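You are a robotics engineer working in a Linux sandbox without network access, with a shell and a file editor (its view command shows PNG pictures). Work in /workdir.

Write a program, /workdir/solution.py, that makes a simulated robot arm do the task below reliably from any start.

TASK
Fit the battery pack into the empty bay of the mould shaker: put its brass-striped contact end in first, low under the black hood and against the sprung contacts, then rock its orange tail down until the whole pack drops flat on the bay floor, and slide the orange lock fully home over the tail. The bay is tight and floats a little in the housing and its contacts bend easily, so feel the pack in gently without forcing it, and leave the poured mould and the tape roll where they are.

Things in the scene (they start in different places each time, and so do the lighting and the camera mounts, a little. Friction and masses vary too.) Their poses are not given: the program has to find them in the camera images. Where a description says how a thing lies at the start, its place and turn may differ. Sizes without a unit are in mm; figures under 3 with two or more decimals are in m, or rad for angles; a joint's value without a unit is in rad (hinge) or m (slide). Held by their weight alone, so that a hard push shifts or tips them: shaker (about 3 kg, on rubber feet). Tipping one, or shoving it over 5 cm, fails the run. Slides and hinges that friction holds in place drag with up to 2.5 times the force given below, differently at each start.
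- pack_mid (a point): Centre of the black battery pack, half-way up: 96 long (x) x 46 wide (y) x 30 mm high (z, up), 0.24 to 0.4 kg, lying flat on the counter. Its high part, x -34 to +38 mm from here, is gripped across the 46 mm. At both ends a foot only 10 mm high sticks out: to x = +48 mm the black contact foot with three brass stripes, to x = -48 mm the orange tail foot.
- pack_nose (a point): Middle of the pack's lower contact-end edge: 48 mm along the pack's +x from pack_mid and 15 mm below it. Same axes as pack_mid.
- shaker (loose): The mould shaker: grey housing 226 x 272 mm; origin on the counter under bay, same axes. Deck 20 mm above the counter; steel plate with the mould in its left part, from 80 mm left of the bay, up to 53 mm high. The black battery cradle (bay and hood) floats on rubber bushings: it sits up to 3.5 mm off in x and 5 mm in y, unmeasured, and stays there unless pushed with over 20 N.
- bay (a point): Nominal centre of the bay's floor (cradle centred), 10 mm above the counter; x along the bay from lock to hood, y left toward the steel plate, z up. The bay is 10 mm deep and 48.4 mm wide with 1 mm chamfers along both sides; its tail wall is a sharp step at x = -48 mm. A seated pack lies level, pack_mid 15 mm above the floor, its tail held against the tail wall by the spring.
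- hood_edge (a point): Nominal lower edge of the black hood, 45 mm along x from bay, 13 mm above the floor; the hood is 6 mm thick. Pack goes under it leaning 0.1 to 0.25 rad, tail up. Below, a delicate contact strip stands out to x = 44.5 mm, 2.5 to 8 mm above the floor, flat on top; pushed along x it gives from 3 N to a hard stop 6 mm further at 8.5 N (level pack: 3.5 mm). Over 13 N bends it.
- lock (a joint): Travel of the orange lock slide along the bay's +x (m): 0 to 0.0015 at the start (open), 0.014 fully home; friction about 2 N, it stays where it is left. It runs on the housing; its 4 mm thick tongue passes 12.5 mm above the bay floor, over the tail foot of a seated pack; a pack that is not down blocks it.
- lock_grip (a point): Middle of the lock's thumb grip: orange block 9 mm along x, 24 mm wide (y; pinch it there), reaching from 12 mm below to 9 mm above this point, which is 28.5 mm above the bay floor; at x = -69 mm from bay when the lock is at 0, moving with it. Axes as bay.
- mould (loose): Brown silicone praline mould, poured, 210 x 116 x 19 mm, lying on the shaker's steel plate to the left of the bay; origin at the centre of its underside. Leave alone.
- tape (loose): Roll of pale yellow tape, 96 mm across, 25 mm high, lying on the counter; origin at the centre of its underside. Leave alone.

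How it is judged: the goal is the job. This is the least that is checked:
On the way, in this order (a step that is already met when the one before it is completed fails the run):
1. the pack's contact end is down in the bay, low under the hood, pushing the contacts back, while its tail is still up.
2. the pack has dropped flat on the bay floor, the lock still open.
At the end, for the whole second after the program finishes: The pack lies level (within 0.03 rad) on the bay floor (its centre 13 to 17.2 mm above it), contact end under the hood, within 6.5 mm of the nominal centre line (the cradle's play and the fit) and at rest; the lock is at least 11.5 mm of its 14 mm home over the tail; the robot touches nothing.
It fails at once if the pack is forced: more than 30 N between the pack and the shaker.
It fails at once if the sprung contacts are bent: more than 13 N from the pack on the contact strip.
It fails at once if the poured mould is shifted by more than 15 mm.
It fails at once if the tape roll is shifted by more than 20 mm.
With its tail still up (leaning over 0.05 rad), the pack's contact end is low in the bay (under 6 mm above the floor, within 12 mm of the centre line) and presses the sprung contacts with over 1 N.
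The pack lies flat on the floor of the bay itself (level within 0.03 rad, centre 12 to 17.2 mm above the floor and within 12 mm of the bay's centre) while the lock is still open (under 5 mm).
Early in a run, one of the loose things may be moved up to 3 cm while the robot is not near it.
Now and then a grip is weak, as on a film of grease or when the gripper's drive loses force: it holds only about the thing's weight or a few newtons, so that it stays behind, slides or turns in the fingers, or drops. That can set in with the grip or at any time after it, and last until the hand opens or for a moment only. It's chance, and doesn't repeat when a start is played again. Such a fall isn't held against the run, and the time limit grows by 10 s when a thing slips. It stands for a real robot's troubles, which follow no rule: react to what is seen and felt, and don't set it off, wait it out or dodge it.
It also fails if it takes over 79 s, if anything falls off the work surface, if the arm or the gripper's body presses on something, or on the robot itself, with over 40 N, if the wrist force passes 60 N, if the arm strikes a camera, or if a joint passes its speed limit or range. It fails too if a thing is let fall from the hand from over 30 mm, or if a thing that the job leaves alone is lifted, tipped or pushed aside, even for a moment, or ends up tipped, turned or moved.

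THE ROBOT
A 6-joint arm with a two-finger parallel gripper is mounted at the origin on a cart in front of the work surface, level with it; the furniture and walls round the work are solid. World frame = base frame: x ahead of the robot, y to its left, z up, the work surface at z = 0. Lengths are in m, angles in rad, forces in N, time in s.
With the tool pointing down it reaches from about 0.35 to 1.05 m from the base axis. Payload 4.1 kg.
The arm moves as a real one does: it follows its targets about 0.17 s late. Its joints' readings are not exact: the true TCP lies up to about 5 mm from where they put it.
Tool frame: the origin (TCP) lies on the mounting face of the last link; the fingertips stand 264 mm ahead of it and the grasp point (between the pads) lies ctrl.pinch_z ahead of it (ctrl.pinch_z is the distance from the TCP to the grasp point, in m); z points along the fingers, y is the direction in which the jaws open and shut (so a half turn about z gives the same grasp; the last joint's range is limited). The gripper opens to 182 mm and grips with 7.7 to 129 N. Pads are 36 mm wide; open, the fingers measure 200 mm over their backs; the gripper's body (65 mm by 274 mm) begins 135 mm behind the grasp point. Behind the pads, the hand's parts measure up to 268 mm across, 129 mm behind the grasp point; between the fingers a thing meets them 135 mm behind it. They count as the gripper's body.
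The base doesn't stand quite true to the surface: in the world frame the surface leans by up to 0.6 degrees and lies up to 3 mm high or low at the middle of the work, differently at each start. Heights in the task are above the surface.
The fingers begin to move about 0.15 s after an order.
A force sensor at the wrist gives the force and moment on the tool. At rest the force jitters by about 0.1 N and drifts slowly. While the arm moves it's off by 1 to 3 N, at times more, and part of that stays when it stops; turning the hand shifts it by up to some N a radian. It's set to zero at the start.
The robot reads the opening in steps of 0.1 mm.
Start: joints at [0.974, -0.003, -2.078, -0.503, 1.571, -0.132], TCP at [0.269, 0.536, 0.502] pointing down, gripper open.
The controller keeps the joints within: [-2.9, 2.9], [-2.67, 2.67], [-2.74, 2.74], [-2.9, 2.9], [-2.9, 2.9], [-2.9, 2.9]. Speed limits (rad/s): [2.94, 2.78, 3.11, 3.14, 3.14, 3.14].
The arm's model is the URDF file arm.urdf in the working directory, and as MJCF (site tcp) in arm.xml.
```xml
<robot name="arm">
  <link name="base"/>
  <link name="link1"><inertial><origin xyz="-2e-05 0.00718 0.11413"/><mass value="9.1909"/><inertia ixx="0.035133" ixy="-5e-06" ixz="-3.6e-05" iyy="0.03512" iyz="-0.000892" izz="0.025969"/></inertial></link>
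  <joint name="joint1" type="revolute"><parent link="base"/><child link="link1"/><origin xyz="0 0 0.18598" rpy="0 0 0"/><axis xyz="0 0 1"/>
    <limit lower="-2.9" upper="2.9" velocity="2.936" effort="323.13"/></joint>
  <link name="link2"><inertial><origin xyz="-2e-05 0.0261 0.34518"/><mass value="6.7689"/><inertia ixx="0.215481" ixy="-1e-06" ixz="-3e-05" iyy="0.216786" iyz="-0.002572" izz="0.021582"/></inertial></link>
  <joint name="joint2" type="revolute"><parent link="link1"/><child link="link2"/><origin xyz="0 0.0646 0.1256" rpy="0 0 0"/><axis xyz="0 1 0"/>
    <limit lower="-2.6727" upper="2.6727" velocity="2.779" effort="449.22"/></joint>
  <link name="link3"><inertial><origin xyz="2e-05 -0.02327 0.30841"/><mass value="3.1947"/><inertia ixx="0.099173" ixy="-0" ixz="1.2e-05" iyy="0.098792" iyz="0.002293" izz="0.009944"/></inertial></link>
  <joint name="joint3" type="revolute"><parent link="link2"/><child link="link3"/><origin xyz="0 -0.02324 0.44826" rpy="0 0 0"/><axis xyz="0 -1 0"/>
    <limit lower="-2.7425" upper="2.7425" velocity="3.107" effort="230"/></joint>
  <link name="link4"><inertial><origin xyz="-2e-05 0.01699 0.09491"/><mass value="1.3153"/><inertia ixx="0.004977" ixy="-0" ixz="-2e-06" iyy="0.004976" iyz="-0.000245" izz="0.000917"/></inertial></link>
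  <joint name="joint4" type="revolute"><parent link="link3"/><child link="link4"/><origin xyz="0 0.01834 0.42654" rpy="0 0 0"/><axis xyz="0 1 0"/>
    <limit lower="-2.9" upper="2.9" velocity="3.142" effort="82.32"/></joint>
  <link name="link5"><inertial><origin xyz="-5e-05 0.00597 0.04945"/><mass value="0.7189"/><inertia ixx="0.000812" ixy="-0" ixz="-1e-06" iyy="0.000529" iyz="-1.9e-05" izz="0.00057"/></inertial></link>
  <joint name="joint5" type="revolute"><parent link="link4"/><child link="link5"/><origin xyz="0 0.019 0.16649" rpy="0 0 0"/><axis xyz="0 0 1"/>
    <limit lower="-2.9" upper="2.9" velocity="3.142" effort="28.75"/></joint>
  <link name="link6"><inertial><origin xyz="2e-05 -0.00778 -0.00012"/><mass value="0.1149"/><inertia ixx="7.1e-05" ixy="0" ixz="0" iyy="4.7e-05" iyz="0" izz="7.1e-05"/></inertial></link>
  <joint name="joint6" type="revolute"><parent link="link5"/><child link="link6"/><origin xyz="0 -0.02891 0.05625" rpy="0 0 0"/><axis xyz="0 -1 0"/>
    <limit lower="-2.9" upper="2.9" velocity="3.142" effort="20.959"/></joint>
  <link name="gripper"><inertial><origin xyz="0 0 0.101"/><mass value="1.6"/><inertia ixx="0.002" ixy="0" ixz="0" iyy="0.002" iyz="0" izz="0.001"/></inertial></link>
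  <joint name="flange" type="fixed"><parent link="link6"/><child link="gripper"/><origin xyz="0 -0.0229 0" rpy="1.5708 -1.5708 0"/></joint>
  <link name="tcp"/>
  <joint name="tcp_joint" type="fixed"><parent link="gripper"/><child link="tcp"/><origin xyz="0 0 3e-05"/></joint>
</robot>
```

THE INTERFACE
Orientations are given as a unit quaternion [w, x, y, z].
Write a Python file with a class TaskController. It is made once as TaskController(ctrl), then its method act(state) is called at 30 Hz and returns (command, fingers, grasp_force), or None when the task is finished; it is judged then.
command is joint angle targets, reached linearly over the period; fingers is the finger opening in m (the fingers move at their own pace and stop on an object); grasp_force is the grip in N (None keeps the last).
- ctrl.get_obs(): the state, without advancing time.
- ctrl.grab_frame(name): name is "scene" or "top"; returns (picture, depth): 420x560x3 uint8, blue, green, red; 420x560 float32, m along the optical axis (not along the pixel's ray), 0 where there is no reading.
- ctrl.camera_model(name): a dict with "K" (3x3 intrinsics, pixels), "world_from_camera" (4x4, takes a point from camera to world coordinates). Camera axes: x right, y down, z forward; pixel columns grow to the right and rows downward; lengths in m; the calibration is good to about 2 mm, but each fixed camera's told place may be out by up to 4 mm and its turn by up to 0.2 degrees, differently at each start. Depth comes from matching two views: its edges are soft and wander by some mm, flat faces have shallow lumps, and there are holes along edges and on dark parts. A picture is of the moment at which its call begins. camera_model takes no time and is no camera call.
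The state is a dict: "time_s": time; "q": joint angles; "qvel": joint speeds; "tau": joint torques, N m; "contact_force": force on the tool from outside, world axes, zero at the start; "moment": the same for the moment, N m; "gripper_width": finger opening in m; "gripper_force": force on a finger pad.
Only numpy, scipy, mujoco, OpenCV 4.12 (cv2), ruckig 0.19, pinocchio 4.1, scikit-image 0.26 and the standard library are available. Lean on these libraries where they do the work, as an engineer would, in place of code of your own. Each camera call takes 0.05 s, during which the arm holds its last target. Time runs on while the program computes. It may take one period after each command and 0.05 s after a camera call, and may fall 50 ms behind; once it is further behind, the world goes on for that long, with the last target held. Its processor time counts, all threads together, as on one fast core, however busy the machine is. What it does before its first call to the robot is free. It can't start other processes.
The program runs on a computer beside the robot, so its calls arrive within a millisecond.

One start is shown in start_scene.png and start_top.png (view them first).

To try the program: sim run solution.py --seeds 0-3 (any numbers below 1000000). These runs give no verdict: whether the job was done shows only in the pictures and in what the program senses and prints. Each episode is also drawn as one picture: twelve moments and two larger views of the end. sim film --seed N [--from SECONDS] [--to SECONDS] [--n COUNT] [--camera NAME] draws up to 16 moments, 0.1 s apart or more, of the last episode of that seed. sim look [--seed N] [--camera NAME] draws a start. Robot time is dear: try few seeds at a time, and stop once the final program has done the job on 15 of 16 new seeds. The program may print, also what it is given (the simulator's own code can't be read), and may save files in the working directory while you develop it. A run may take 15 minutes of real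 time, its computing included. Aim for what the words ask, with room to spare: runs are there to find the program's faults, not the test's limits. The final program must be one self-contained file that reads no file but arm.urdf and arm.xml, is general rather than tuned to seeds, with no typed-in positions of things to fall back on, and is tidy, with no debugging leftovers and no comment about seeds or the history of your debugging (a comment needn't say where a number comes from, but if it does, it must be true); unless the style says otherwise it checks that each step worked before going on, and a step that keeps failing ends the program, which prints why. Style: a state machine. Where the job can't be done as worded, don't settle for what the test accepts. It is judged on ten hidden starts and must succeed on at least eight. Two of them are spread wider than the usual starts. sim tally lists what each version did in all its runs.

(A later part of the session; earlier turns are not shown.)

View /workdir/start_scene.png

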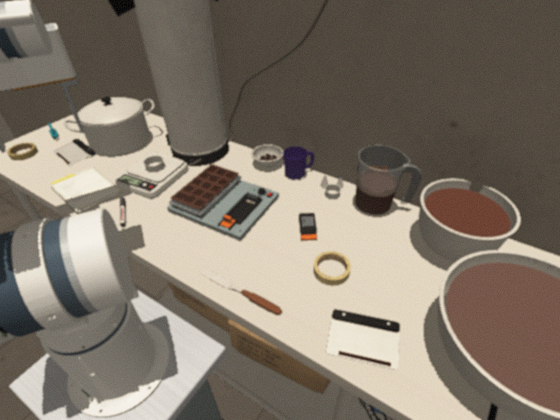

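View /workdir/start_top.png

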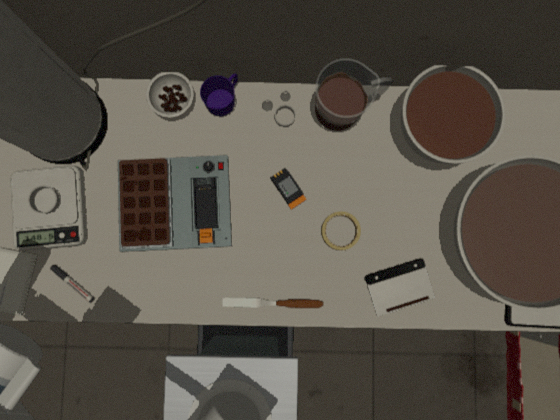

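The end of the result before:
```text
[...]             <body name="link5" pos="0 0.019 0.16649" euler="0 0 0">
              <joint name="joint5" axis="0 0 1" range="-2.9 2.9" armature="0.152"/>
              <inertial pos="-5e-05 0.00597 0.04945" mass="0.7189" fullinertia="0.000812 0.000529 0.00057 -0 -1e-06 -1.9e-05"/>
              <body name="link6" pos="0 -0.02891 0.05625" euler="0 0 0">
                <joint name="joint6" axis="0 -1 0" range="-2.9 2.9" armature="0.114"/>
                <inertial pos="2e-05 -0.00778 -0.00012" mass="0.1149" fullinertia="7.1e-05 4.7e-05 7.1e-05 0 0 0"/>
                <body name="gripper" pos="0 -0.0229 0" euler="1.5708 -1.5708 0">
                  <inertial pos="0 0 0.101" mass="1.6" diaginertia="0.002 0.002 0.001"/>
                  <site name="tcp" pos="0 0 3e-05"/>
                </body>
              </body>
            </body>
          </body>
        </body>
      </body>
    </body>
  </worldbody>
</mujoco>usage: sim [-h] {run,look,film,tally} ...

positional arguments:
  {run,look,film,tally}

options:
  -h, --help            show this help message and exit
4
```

```bash
cd /workdir; for c in run look film tally; do sim $c --help; done; ls pics; python -V; python -c "import matplotlib; print(matplotlib.__version__)"; cat arm.urdf | head -5
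```

```text
usage: sim run [-h] [--seeds SEEDS] [--film] program

positional arguments:
  program

options:
  -h, --help     show this help message and exit
  --seeds SEEDS
  --film
usage: sim look [-h] [--seed SEED] [--camera CAMERA]

options:
  -h, --help       show this help message and exit
  --seed SEED
  --camera CAMERA
usage: sim film [-h] [--seed SEED] [--from START] [--to STOP] [--n N]
                [--camera CAMERA]

options:
  -h, --help       show this help message and exit
  --seed SEED
  --from START
  --to STOP
  --n N
  --camera CAMERA
usage: sim tally [-h] [program]

positional arguments:
  program

options:
  -h, --help  show this help message and exit
Python 3.13.15
<robot name="arm">
  <link name="base"/>
  <link name="link1"><inertial><origin xyz="-2e-05 0.00718 0.11413"/><mass value="9.1909"/><inertia ixx="0.035133" ixy="-5e-06" ixz="-3.6e-05" iyy="0.03512" iyz="-0.000892" izz="0.025969"/></inertial></link>
  <joint name="joint1" type="revolute"><parent link="base"/><child link="link1"/><origin xyz="0 0 0.18598" rpy="0 0 0"/><axis xyz="0 0 1"/>
    <limit lower="-2.9" upper="2.9" velocity="2.936" effort="323.13"/></joint>
Traceback (most recent call last):
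  File "<string>", line 1, in <module>
    import matplotlib; print(matplotlib.__version__)
    ^^^^^^^^^^^^^^^^^
ModuleNotFoundError: No module named 'matplotlib'
```

```bash
cd /workdir; mkdir -p dev data; cat > dev/cap.py <<'E'
import numpy as np, pickle, time, os
class TaskController:
    def __init__(s, ctrl):
        s.c=ctrl
        print(ctrl.pinch_z, [a for a in dir(ctrl) if not a.startswith('_')])
    def act(s, st):
        d={'st':st}
        for n in ('top','scene'):
            d[n]=[s.c.grab_frame(n) for i in range(6)]
            d[n+'_m']=s.c.camera_model(n)
        print(st, d['top_m'], d['scene_m'])
        k=len(os.listdir('/workdir/data'))
        pickle.dump(d,open('/workdir/data/cap_%d.pkl'%int(abs(d['top_m']['world_from_camera'][0,3])*1e6),'wb'))
        return None
E
sim run dev/cap.py --seeds 0-5; ls data pics; sim look --seed 0
```

```text
seed 0: ran (1.9 s)
  peaks (forces smoothed over 0.04 s; joint_speed as a share of its limit): {'wrist_N': 0.04, 'joint_speed': 0.0}
  printed:
    0.2522 ['MotionError', 'camera_model', 'get_obs', 'grab_frame', 'pinch_z']
    {'time_s': 0.0, 'q': array([ 0.97349769, -0.0029536 , -2.0783479 , -0.50316232,  1.57080057,
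           -0.13150885]), 'qvel': array([ 0.00036494, -0.00012589, -0.00048976, -0.00027713, -0.00062074,
            0.00011214]), 'tau': array([-4.22834364e-02, -4.02121891e+01,  3.71611249e+01, -6.46597340e+00,
           -5.28202345e-03,  5.28938130e-03]), 'contact_force': array([0., 0., 0.]), 'moment': array([-4.08678976e-05, -5.75024376e-04,  3.47838225e-04]), 'gripper_force': 0.0, 'gripper_width': 0.18220999999999998} {'K': array([[549.06630768,   0.        , 278.32477153],
           [  0.        , 549.06630768, 205.01818002],
           [  0.        ,   0.        ,   1.        ]]), 'world_from_camera': array([[ 0.0040966 , -0.9962981 ,  0.08586798,  0.40067302],
           [-0.99998477, -0.00376387,  0.00403648, -0.08875214],
           [-0.00369834, -0.08588321, -0.99629835,  1.36796102],
           [ 0.        ,  0.        ,  0.        ,  1.        ]])} {'K': array([[351.96647247,   0.        , 285.90962195],
           [  0.        , 351.96647247, 214.07655866],
           [  0.        ,   0.        ,   1.        ]]), 'world_from_camera': array([[ 0.53413302, -0.59799172,  0.59758499, -0.07911601],
           [-0.84492756, -0.35396653,  0.40100513, -0.49381554],
           [-0.02827266, -0.71910611, -0.69432489,  0.71380596],
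           [ 0.        ,  0.        ,  0.        ,  1.        ]])}
seed 1: ran (1.9 s)
  peaks (forces smoothed over 0.04 s; joint_speed as a share of its limit): {'wrist_N': 0.03, 'joint_speed': 0.0}
  printed:
    0.2522 ['MotionError', 'camera_model', 'get_obs', 'grab_frame', 'pinch_z']
    {'time_s': 0.0, 'q': array([ 0.97350582, -0.00295518, -2.07835674, -0.50316605,  1.57080344,
           -0.13149798]), 'qvel': array([ 9.89746823e-05,  1.60824091e-04, -6.38212440e-04,  8.13727747e-04,
            8.45514134e-04,  6.12767869e-04]), 'tau': array([-2.31275219e-01, -3.97186759e+01,  3.73436861e+01, -6.48422772e+00,
            1.96838869e-03,  1.24421814e-02]), 'contact_force': array([0., 0., 0.]), 'moment': array([0.00666486, 0.00444298, 0.00251139]), 'gripper_force': 0.0, 'gripper_width': 0.18220999999999998} {'K': array([[549.06630768,   0.        , 278.32477153],
           [  0.        , 549.06630768, 205.01818002],
           [  0.        ,   0.        ,   1.        ]]), 'world_from_camera': array([[-0.01929981, -0.99840589,  0.05303955,  0.41396887],
           [-0.99978615,  0.018878  , -0.00844239, -0.09183762],
           [ 0.00742765, -0.05319115, -0.99855672,  1.3629515 ],
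           [ 0.        ,  0.        ,  0.        ,  1.        ]])} {'K': array([[351.96647247,   0.        , 285.90962195],
           [  0.        , 351.96647247, 214.07655866],
           [  0.        ,   0.        ,   1.        ]]), 'world_from_camera': array([[ 0.54527786, -0.58439944,  0.60095703, -0.05796974],
           [-0.83822378, -0.37390872,  0.39695487, -0.47164178],
           [-0.00727713, -0.72018717, -0.69374165,  0.72254916],
           [ 0.        ,  0.        ,  0.        ,  1.        ]])}
seed 2: ran (1.9 s)
  peaks (forces smoothed over 0.04 s; joint_speed as a share of its limit): {'wrist_N': 0.03, 'joint_speed': 0.0}
  printed:
    0.2522 ['MotionError', 'camera_model', 'get_obs', 'grab_frame', 'pinch_z']
    {'time_s': 0.0, 'q': array([ 0.97350646, -0.00294827, -2.07835053, -0.50316302,  1.57079675,
           -0.13149468]), 'qvel': array([-8.41356590e-05, -9.58603414e-05,  8.12004573e-04,  6.83706728e-04,
            4.57422607e-04, -5.57093883e-04]), 'tau': array([ 2.83970466e-04, -4.03597729e+01,  2.85528377e+01, -6.46123257e+00,
           -2.00909481e-03, -9.54022887e-03]), 'contact_force': array([0., 0., 0.]), 'moment': array([-0.00010231,  0.00096826,  0.00073016]), 'gripper_force': 0.0, 'gripper_width': 0.18220999999999998} {'K': array([[549.06630768,   0.        , 278.32477153],
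           [  0.        , 549.06630768, 205.01818002],
           [  0.        ,   0.        ,   1.        ]]), 'world_from_camera': array([[-0.02904592, -0.99604924,  0.08391815,  0.38476142],
           [-0.99950925,  0.02992659,  0.00925542, -0.10878583],
           [-0.01173024, -0.08360813, -0.99642967,  1.38809114],
           [ 0.        ,  0.        ,  0.        ,  1.        ]])} {'K': array([[351.96647247,   0.        , 285.90962195],
           [  0.        , 351.96647247, 214.07655866],
           [  0.        ,   0.        ,   1.        ]]), 'world_from_camera': array([[ 0.54749201, -0.58163014,  0.60163019, -0.08453403],
           [-0.83680721, -0.37839746,  0.39568808, -0.49675383],
           [-0.00248878, -0.72008454, -0.69388188,  0.71941468],
           [ 0.        ,  0.        ,  0.        ,  1.        ]])}
seed 3: ran (1.9 s)
  peaks (forces smoothed over 0.04 s; joint_speed as a share of its limit): {'wrist_N': 0.03, 'joint_speed': 0.0}
  printed:
    0.2522 ['MotionError', 'camera_model', 'get_obs', 'grab_frame', 'pinch_z']
    {'time_s': 0.0, 'q': array([ 0.9734966 , -0.00294842, -2.07835435, -0.50316205,  1.57080226,
           -0.13150004]), 'qvel': array([-1.30399194e-04,  4.02772118e-04,  2.85152075e-04,  8.99663006e-04,
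           -5.49146320e-06, -4.53480190e-04]), 'tau': array([ 2.65246023e-01, -2.89272711e+01,  2.85319312e+01, -6.44490130e+00,
            2.47618186e-02, -1.98943349e-03]), 'contact_force': array([0., 0., 0.]), 'moment': array([-0.00524687,  0.0008218 ,  0.00399982]), 'gripper_force': 0.0, 'gripper_width': 0.18220999999999998} {'K': array([[549.06630768,   0.        , 278.32477153],
           [  0.        , 549.06630768, 205.01818002],
           [  0.        ,   0.        ,   1.        ]]), 'world_from_camera': array([[-0.01251664, -0.99679693,  0.07898865,  0.38896301],
           [-0.99989339,  0.01307126,  0.00650837, -0.103683  ],
           [-0.00752001, -0.07889876, -0.99685427,  1.38082481],
           [ 0.        ,  0.        ,  0.        ,  1.        ]])} {'K': array([[351.96647247,   0.        , 285.90962195],
           [  0.        , 351.96647247, 214.07655866],
           [  0.        ,   0.        ,   1.        ]]), 'world_from_camera': array([[ 0.58171483, -0.54673069,  0.60224033, -0.0815355 ],
           [-0.81306485, -0.41187136,  0.41144566, -0.48260457],
           [ 0.02309558, -0.72900448, -0.68411918,  0.7186639 ],
           [ 0.        ,  0.        ,  0.        ,  1.        ]])}
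seed 4: ran (1.9 s)
  peaks (forces smoothed over 0.04 s; joint_speed as a share of its limit): {'wrist_N': 0.03, 'joint_speed': 0.0}
  printed:
    0.2522 ['MotionError', 'camera_model', 'get_obs', 'grab_frame', 'pinch_z']
    {'time_s': 0.0, 'q': array([ 0.973505  , -0.00295479, -2.07835521, -0.50316037,  1.57080292,
           -0.13150034]), 'qvel': array([ 3.51509060e-05,  2.50767337e-04, -1.45125426e-05, -7.23379927e-04,
           -4.66716203e-04,  9.67460195e-05]), 'tau': array([-1.62575835e-01, -3.97590301e+01,  2.87151223e+01, -6.47885269e+00,
           -1.71809195e-02, -7.23066287e-03]), 'contact_force': array([0., 0., 0.]), 'moment': array([ 0.00093076, -0.00174082,  0.00814619]), 'gripper_force': 0.0, 'gripper_width': 0.18220999999999998} {'K': array([[549.06630768,   0.        , 278.32477153],
           [  0.        , 549.06630768, 205.01818002],
           [  0.        ,   0.        ,   1.        ]]), 'world_from_camera': array([[-0.0315264 , -0.99611745,  0.08219555,  0.41246226],
           [-0.99947054,  0.03075664, -0.0106147 , -0.09168522],
           [ 0.00804543, -0.08248667, -0.99655969,  1.36330128],
           [ 0.        ,  0.        ,  0.        ,  1.        ]])} {'K': array([[351.96647247,   0.        , 285.90962195],
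           [  0.        , 351.96647247, 214.07655866],
           [  0.        ,   0.        ,   1.        ]]), 'world_from_camera': array([[ 0.53769039, -0.6023307 ,  0.58998879, -0.06329699],
           [-0.84314023, -0.38569027,  0.37464324, -0.46779884],
           [ 0.00189381, -0.69888536, -0.7152312 ,  0.74464178],
           [ 0.        ,  0.        ,  0.        ,  1.        ]])}
seed 5: ran (1.9 s)
  peaks (forces smoothed over 0.04 s; joint_speed as a share of its limit): {'wrist_N': 0.02, 'joint_speed': 0.0}
  printed:
    0.2522 ['MotionError', 'camera_model', 'get_obs', 'grab_frame', 'pinch_z']
    {'time_s': 0.0, 'q': array([ 0.97350406, -0.00295254, -2.07835256, -0.50316851,  1.57080415,
           -0.13150568]), 'qvel': array([ 0.00036728,  0.00083275, -0.00033911, -0.00045956, -0.00022672,
            0.00016791]), 'tau': array([-6.65857896e-02, -2.89072781e+01,  3.70967641e+01, -6.45085683e+00,
           -2.31466923e-02,  6.20331671e-03]), 'contact_force': array([0., 0., 0.]), 'moment': array([-0.00783982, -0.00275735, -0.00066885]), 'gripper_force': 0.0, 'gripper_width': 0.18220999999999998} {'K': array([[549.06630768,   0.        , 278.32477153],
           [  0.        , 549.06630768, 205.01818002],
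           [  0.        ,   0.        ,   1.        ]]), 'world_from_camera': array([[-0.01849466, -0.99545684,  0.09340039,  0.3785163 ],
           [-0.999808  ,  0.01901821,  0.00471841, -0.10547326],
           [-0.00647329, -0.09329519, -0.99561745,  1.38833938],
           [ 0.        ,  0.        ,  0.        ,  1.        ]])} {'K': array([[351.96647247,   0.        , 285.90962195],
           [  0.        , 351.96647247, 214.07655866],
           [  0.        ,   0.        ,   1.        ]]), 'world_from_camera': array([[ 0.52546673, -0.57611675,  0.62607843, -0.07316068],
           [-0.85063424, -0.34060533,  0.40051141, -0.46956924],
           [-0.01749568, -0.74301918, -0.66904141,  0.71138969],
           [ 0.        ,  0.        ,  0.        ,  1.        ]])}
6 run
data:
cap_378516.pkl
cap_384761.pkl
cap_388963.pkl
cap_400673.pkl
cap_412462.pkl
cap_413968.pkl

pics:
picture: /workdir/pics/look_1.png
```

```bash
cd /workdir; cat > dev/v.py <<'E'
import pickle,glob,cv2,numpy as np
fs=sorted(glob.glob('data/cap_*.pkl'))
T=[];S=[]
for f in fs:
    d=pickle.load(open(f,'rb'))
    T.append(np.mean([x[0] for x in d['top']],0).astype(np.uint8))
cv2.imwrite('pics/all.png',np.vstack([np.hstack(T[:3]),np.hstack(T[3:6])]))
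E
python dev/v.py; python -c "
import cv2;print(cv2.imread('/workdir/pics/look_1.png').shape)"
```

View /workdir/pics/all.png

View /workdir/pics/look_1.png

```text
(420, 560, 3)
```

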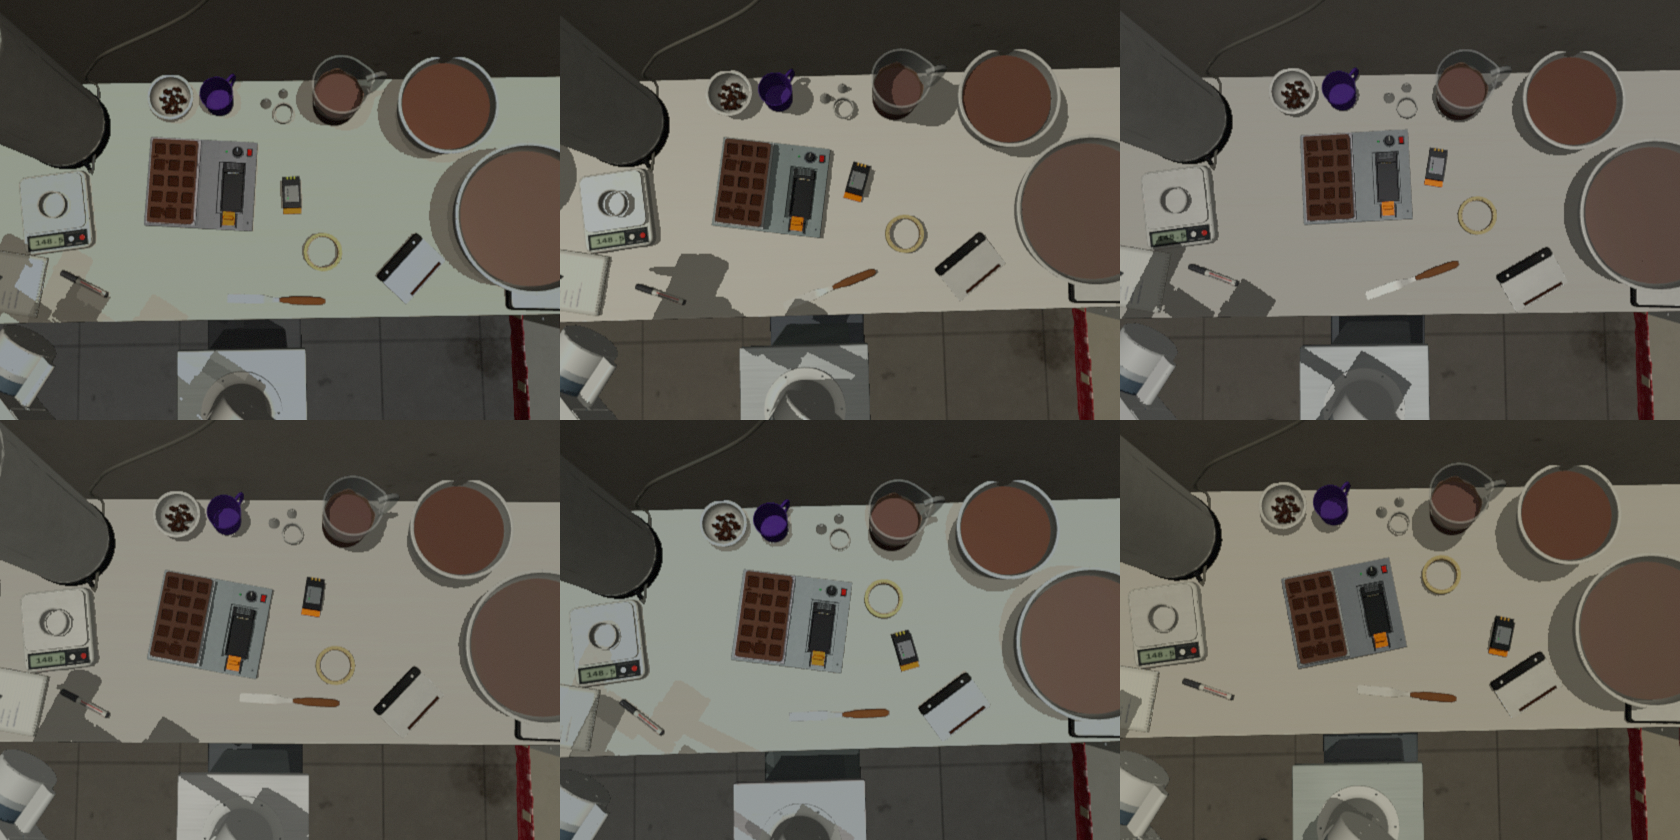

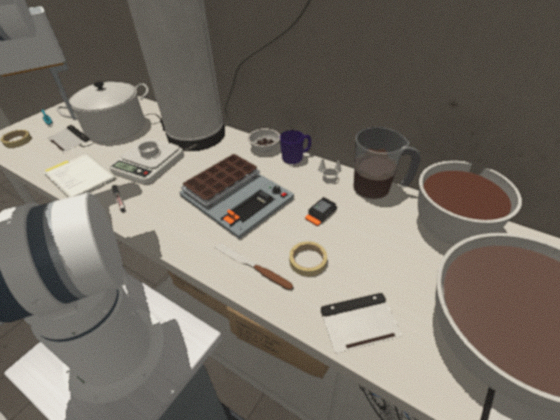

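```bash
cd /workdir; cat > dev/v2.py <<'E'
import pickle,glob,cv2,numpy as np
fs=sorted(glob.glob('data/cap_*.pkl'))
def rect(img,m,z,x0,x1,y0,y1,res,interp=cv2.INTER_CUBIC):
    xs=np.arange(x1,x0,-res);ys=np.arange(y1,y0,-res)
    X,Y=np.meshgrid(xs,ys,indexing='ij')
    P=np.stack([X,Y,X*0+z],-1);T=m['world_from_camera']
    p=((P-T[:3,3])@T[:3,:3])@m['K'].T
    return cv2.remap(img,(p[...,0]/p[...,2]).astype('f4'),(p[...,1]/p[...,2]).astype('f4'),interp)
def cloud(D,m):
    v,u=np.indices(D.shape);K=m['K'];T=m['world_from_camera']
    P=np.stack([(u-K[0,2])/K[0,0]*D,(v-K[1,2])/K[1,1]*D,D],-1)
    return P@T[:3,:3].T+T[:3,3]
rows=[]
for f in fs[1:4]:
    d=pickle.load(open(f,'rb'));r=[]
    for n in ('top','scene'):
        I=np.mean([x[0] for x in d[n]],0).astype('f4')
        Ds=np.array([x[1] for x in d[n]]);c=(Ds>0).sum(0);D=Ds.sum(0)/np.maximum(c,1)
        print(n,np.median(Ds.std(0)[c==6]),np.median(np.std([x[0] for x in d[n]],0)))
        Z=cloud(D,d[n+'_m'])[...,2];Z[c==0]=-1
        a=(0.02,.42,.74,-.25,.25,.0007)
        r.append(np.clip(rect(I,d[n+'_m'],*a)*1.5,0,255).astype('u1'))
        if n=='top':r.append(cv2.applyColorMap(np.clip((rect(Z.astype('f4'),d[n+'_m'],*a,cv2.INTER_NEAREST)+.01)/.07*255,0,255).astype('u1'),cv2.COLORMAP_TURBO))
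    rows.append(np.hstack(r))
cv2.imwrite('pics/z.png',np.vstack(rows))
E
python dev/v2.py
```

View /workdir/pics/z.png

```text
top 0.0028702992 1.950783318453271
scene 0.001552872 2.3804761428476167
top 0.002865997 1.9148542155126762
scene 0.0015563385 2.4267032964268394
top 0.0027687186 1.8856180831641267
scene 0.0015484327 2.362907813126304
```

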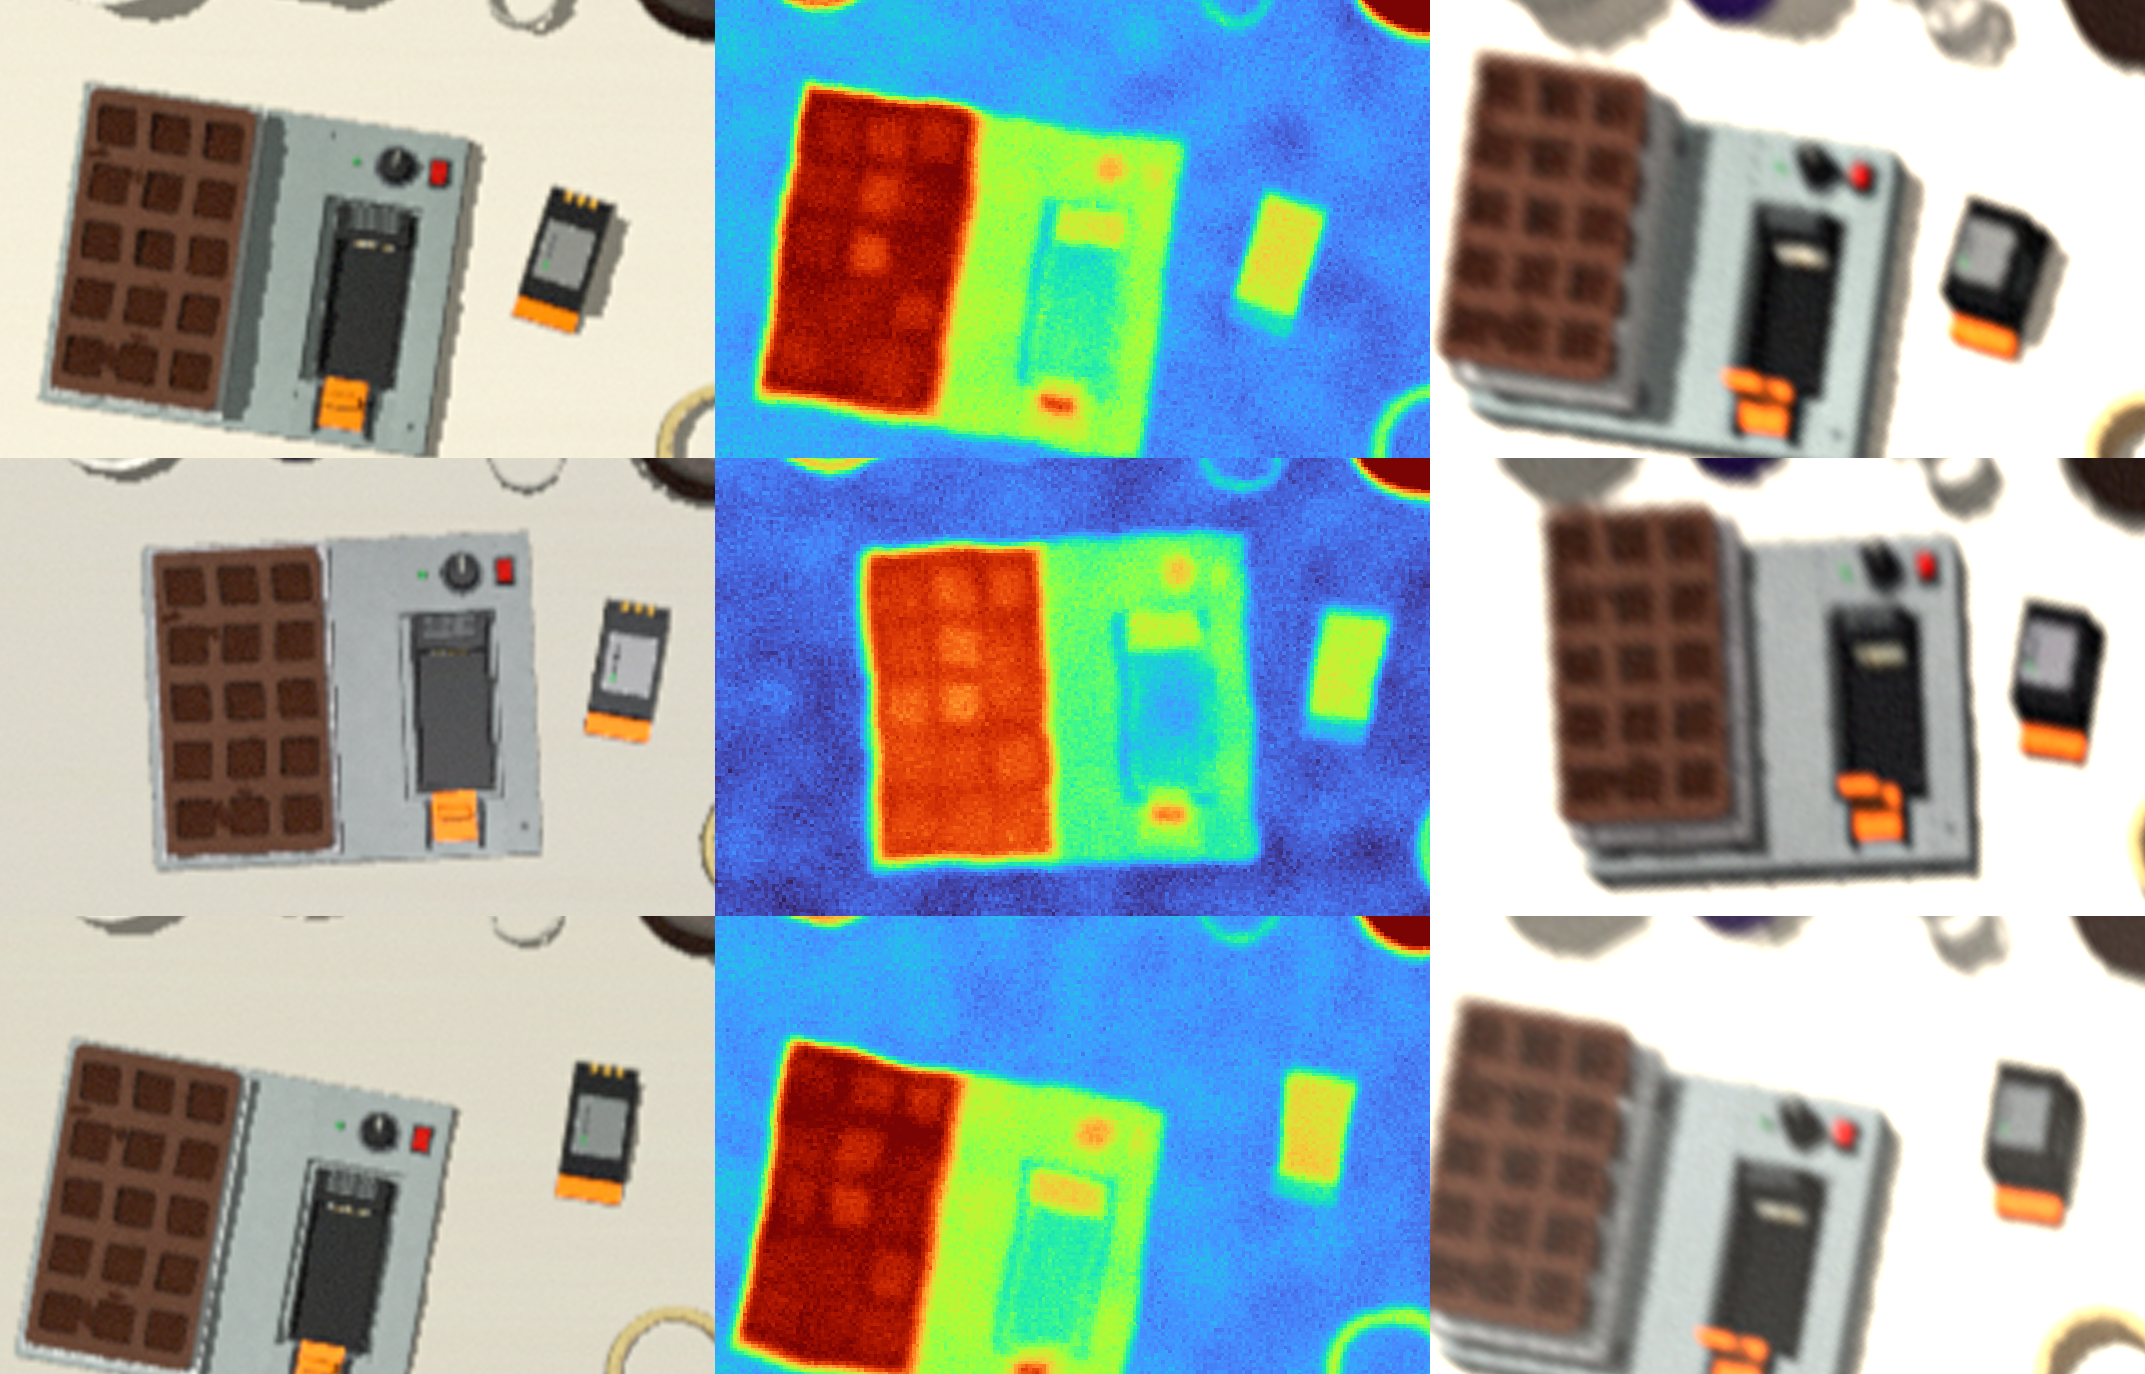

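```bash
cd /workdir; cat > dev/v3.py <<'E'
import pickle,glob,cv2,numpy as np
fs=sorted(glob.glob('data/cap_*.pkl'))
def cloud(D,m):
    v,u=np.indices(D.shape);K=m['K'];T=m['world_from_camera']
    P=np.stack([(u-K[0,2])/K[0,0]*D,(v-K[1,2])/K[1,1]*D,D],-1)
    return P@T[:3,:3].T+T[:3,3]
def samp(img,m,P):
    T=m['world_from_camera'];p=((P-T[:3,3])@T[:3,:3])@m['K'].T
    return cv2.remap(img,(p[...,0]/p[...,2]).astype('f4'),(p[...,1]/p[...,2]).astype('f4'),cv2.INTER_LINEAR)
A=[];B=[];HH=[]
for f in fs:
    d=pickle.load(open(f,'rb'));n='top';m=d['top_m']
    I=np.mean([x[0] for x in d[n]],0).astype('f4')
    Ds=np.array([x[1] for x in d[n]]);c=(Ds>0).sum(0);D=Ds.sum(0)/np.maximum(c,1)
    P=cloud(D,m);ok=(c>0)&(P[...,0]>.3)&(P[...,0]<.8)&(abs(P[...,1])<.5)&(abs(P[...,2])<.015)
    Q=P[ok];w=np.ones(len(Q),bool)
    for i in range(5):
        co=np.linalg.lstsq(np.c_[Q[w,:2],np.ones(w.sum())],Q[w,2],rcond=None)[0];r=Q[:,2]-Q[:,:2]@co[:2]-co[2];w=abs(r)<.004
    H=(P[...,2]-P[...,:2]@co[:2]-co[2]).astype('f4');print(co,r[w].std(), co@[.55,0,1])
    M=((H>.01)&(H<.07)&(c>0)).astype('u1');M=cv2.morphologyEx(M,cv2.MORPH_CLOSE,np.ones((3,3)));M=cv2.morphologyEx(M,cv2.MORPH_OPEN,np.ones((5,5)))
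    n_,L,st,ce=cv2.connectedComponentsWithStats(M)
    for k in range(1,n_):
        if st[k,4]<300:continue
        (cx,cy),(a,b),an=cv2.minAreaRect((P[(L==k)&(c>0)][:,:2]*1000).astype('f4'))
        an=np.radians(an)
        if an>np.pi/4:an-=np.pi/2;a,b=b,a
        R=np.array([[np.cos(an),-np.sin(an)],[np.sin(an),np.cos(an)]])
        def view(hx,hy,res,z,img):
            X,Y=np.meshgrid(np.arange(hx,-hx,-res),np.arange(hy,-hy,-res),indexing='ij')
            xy=np.stack([X,Y],-1)@R.T+[cx/1e3,cy/1e3]
            return samp(img,m,np.dstack([xy,xy@co[:2]+co[2]+z]))
        if abs(a-226)<20 and abs(b-272)<20:
            print('shaker',cx,cy,a,b,an);A.append(view(.125,.15,.0004,.02,I)[:,375:]);HH.append(view(.125,.15,.0004,.02,H))
        if 65<a<105 and 38<b<60 and abs(cy+200)<150 and cx<700 and np.median(H[L==k])>.02:
            print('pack',cx,cy,a,b,an,np.median(H[L==k]));B.append(view(.0625,.0375,.0002,.03,I))
cv2.imwrite('pics/z.png',np.clip(np.vstack([np.hstack(A),np.hstack(B)])*1.7,0,255))
h=np.mean(HH,0);np.set_printoptions(linewidth=250);print((h[::20,::20]*1000).round().astype(int))
E
python dev/v3.py
```

View /workdir/pics/z.png

```text
[-0.00147536  0.00816893 -0.00452137] 0.0016891229050338132 -0.005332818621141323
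shaker 567.2294921875 98.13438415527344 231.3255615234375 277.46075439453125 -0.07639370797530454
pack 536.9288330078125 -135.36170959472656 79.24757385253906 53.193885803222656 -0.018929482712174206 0.029052401
[0.0036267  0.00894923 0.00175777] 0.0016543898759941139 0.0037524498936829034
shaker 551.91845703125 73.33139038085938 232.0826416015625 280.11578369140625 -0.15111748078907472
pack 557.7294921875 -144.40106201171875 91.23265075683594 47.83000946044922 -0.2890963894982981 0.027200319
[ 8.97420462e-03  9.74699719e-05 -7.26209035e-03] 0.0016703152912982894 -0.002326277806606651
shaker 571.033935546875 11.826950073242188 233.7247314453125 277.91729736328125 0.029352937093554632
pack 592.8423461914062 -191.70547485351562 90.71692657470703 49.302711486816406 -0.1947588347302578 0.02798618
[-0.0008717   0.00559509  0.00472397] 0.001626019569571035 0.004244531331813698
shaker 519.65869140625 86.38479614257812 232.0319366455078 279.0784912109375 -0.1789087651865422
pack 588.2391357421875 -169.7141876220703 88.64749908447266 49.132423400878906 -0.10600939087753058 0.027607683
[-0.00810292 -0.00143953  0.00387217] 0.0016392837716545988 -0.0005844389733443908
shaker 538.67578125 9.269683837890625 230.8837127685547 278.2424011230469 -0.16144375475780248
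pack 457.1197204589844 -268.94390869140625 88.68994140625 52.725318908691406 0.2087429438114525 0.028856564
[-0.00976967  0.00136164  0.00210261] 0.0016524355526288937 -0.003270710829095836
shaker 520.2487182617188 32.91527557373047 234.83609008789062 280.4049377441406 0.17374263214595195
Traceback (most recent call last):
  File "/workdir/dev/v3.py", line 36, in <module>
    cv2.imwrite('pics/z.png',np.clip(np.vstack([np.hstack(A),np.hstack(B)])*1.7,0,255))
                                     ~~~~~~~~~^^^^^^^^^^^^^^^^^^^^^^^^^^^^^
ValueError: all the input array dimensions except for the concatenation axis must match exactly, but along dimension 1, the array at index 0 has size 2250 and the array at index 1 has size 1875
```

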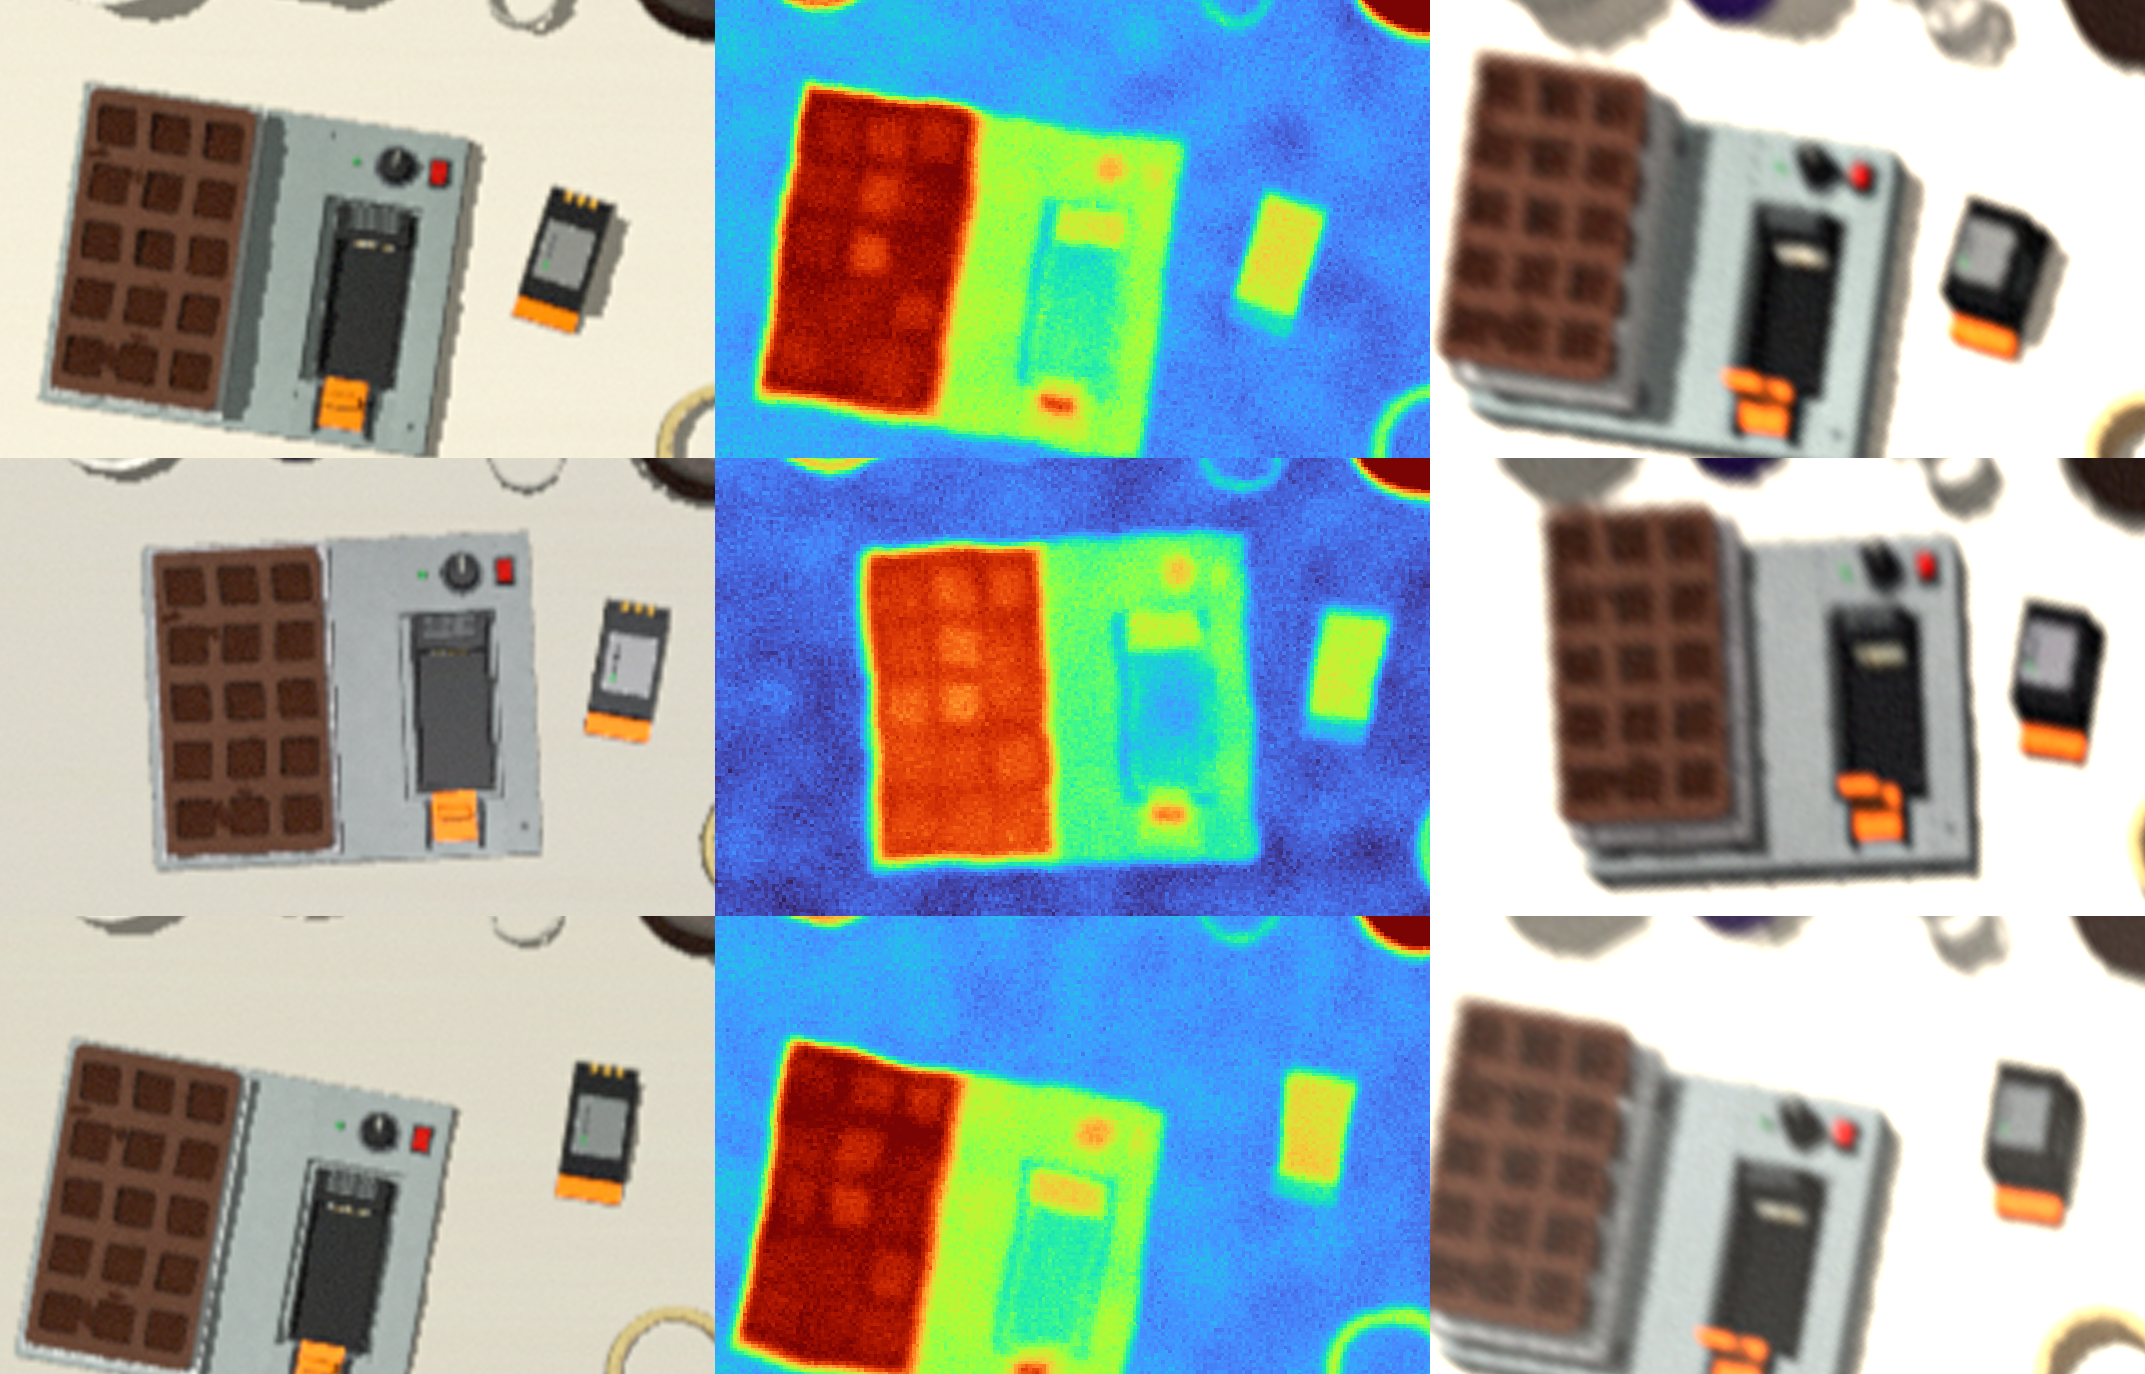

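```bash
cd /workdir; sed -i 's/np.hstack(A),np.hstack(B)/np.hstack(A),np.hstack((B+B)[:6])/' dev/v3.py; python dev/v3.py | tail -33
```

View /workdir/pics/z.png

```text
[-0.00147536  0.00816893 -0.00452137] 0.0016891229050338132 -0.005332818621141323
shaker 567.2294921875 98.13438415527344 231.3255615234375 277.46075439453125 -0.07639370797530454
pack 536.9288330078125 -135.36170959472656 79.24757385253906 53.193885803222656 -0.018929482712174206 0.029052401
[0.0036267  0.00894923 0.00175777] 0.0016543898759941139 0.0037524498936829034
shaker 551.91845703125 73.33139038085938 232.0826416015625 280.11578369140625 -0.15111748078907472
pack 557.7294921875 -144.40106201171875 91.23265075683594 47.83000946044922 -0.2890963894982981 0.027200319
[ 8.97420462e-03  9.74699719e-05 -7.26209035e-03] 0.0016703152912982894 -0.002326277806606651
shaker 571.033935546875 11.826950073242188 233.7247314453125 277.91729736328125 0.029352937093554632
pack 592.8423461914062 -191.70547485351562 90.71692657470703 49.302711486816406 -0.1947588347302578 0.02798618
[-0.0008717   0.00559509  0.00472397] 0.001626019569571035 0.004244531331813698
shaker 519.65869140625 86.38479614257812 232.0319366455078 279.0784912109375 -0.1789087651865422
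pack 588.2391357421875 -169.7141876220703 88.64749908447266 49.132423400878906 -0.10600939087753058 0.027607683
[-0.00810292 -0.00143953  0.00387217] 0.0016392837716545988 -0.0005844389733443908
shaker 538.67578125 9.269683837890625 230.8837127685547 278.2424011230469 -0.16144375475780248
pack 457.1197204589844 -268.94390869140625 88.68994140625 52.725318908691406 0.2087429438114525 0.028856564
[-0.00976967  0.00136164  0.00210261] 0.0016524355526288937 -0.003270710829095836
shaker 520.2487182617188 32.91527557373047 234.83609008789062 280.4049377441406 0.17374263214595195
[[ 0  0  0 ...  0  1  1]
 [ 0  0  0 ...  2  1  0]
 [ 0  0  7 ... 14  4  1]
 ...
 [ 0  0  9 ... 20 10  0]
 [ 1  1  3 ...  8  4  0]
 [ 1  1  1 ...  1  1  0]]
[ WARN:0@1.037] global loadsave.cpp:1063 imwrite_ Unsupported depth image for selected encoder is fallbacked to CV_8U.
```

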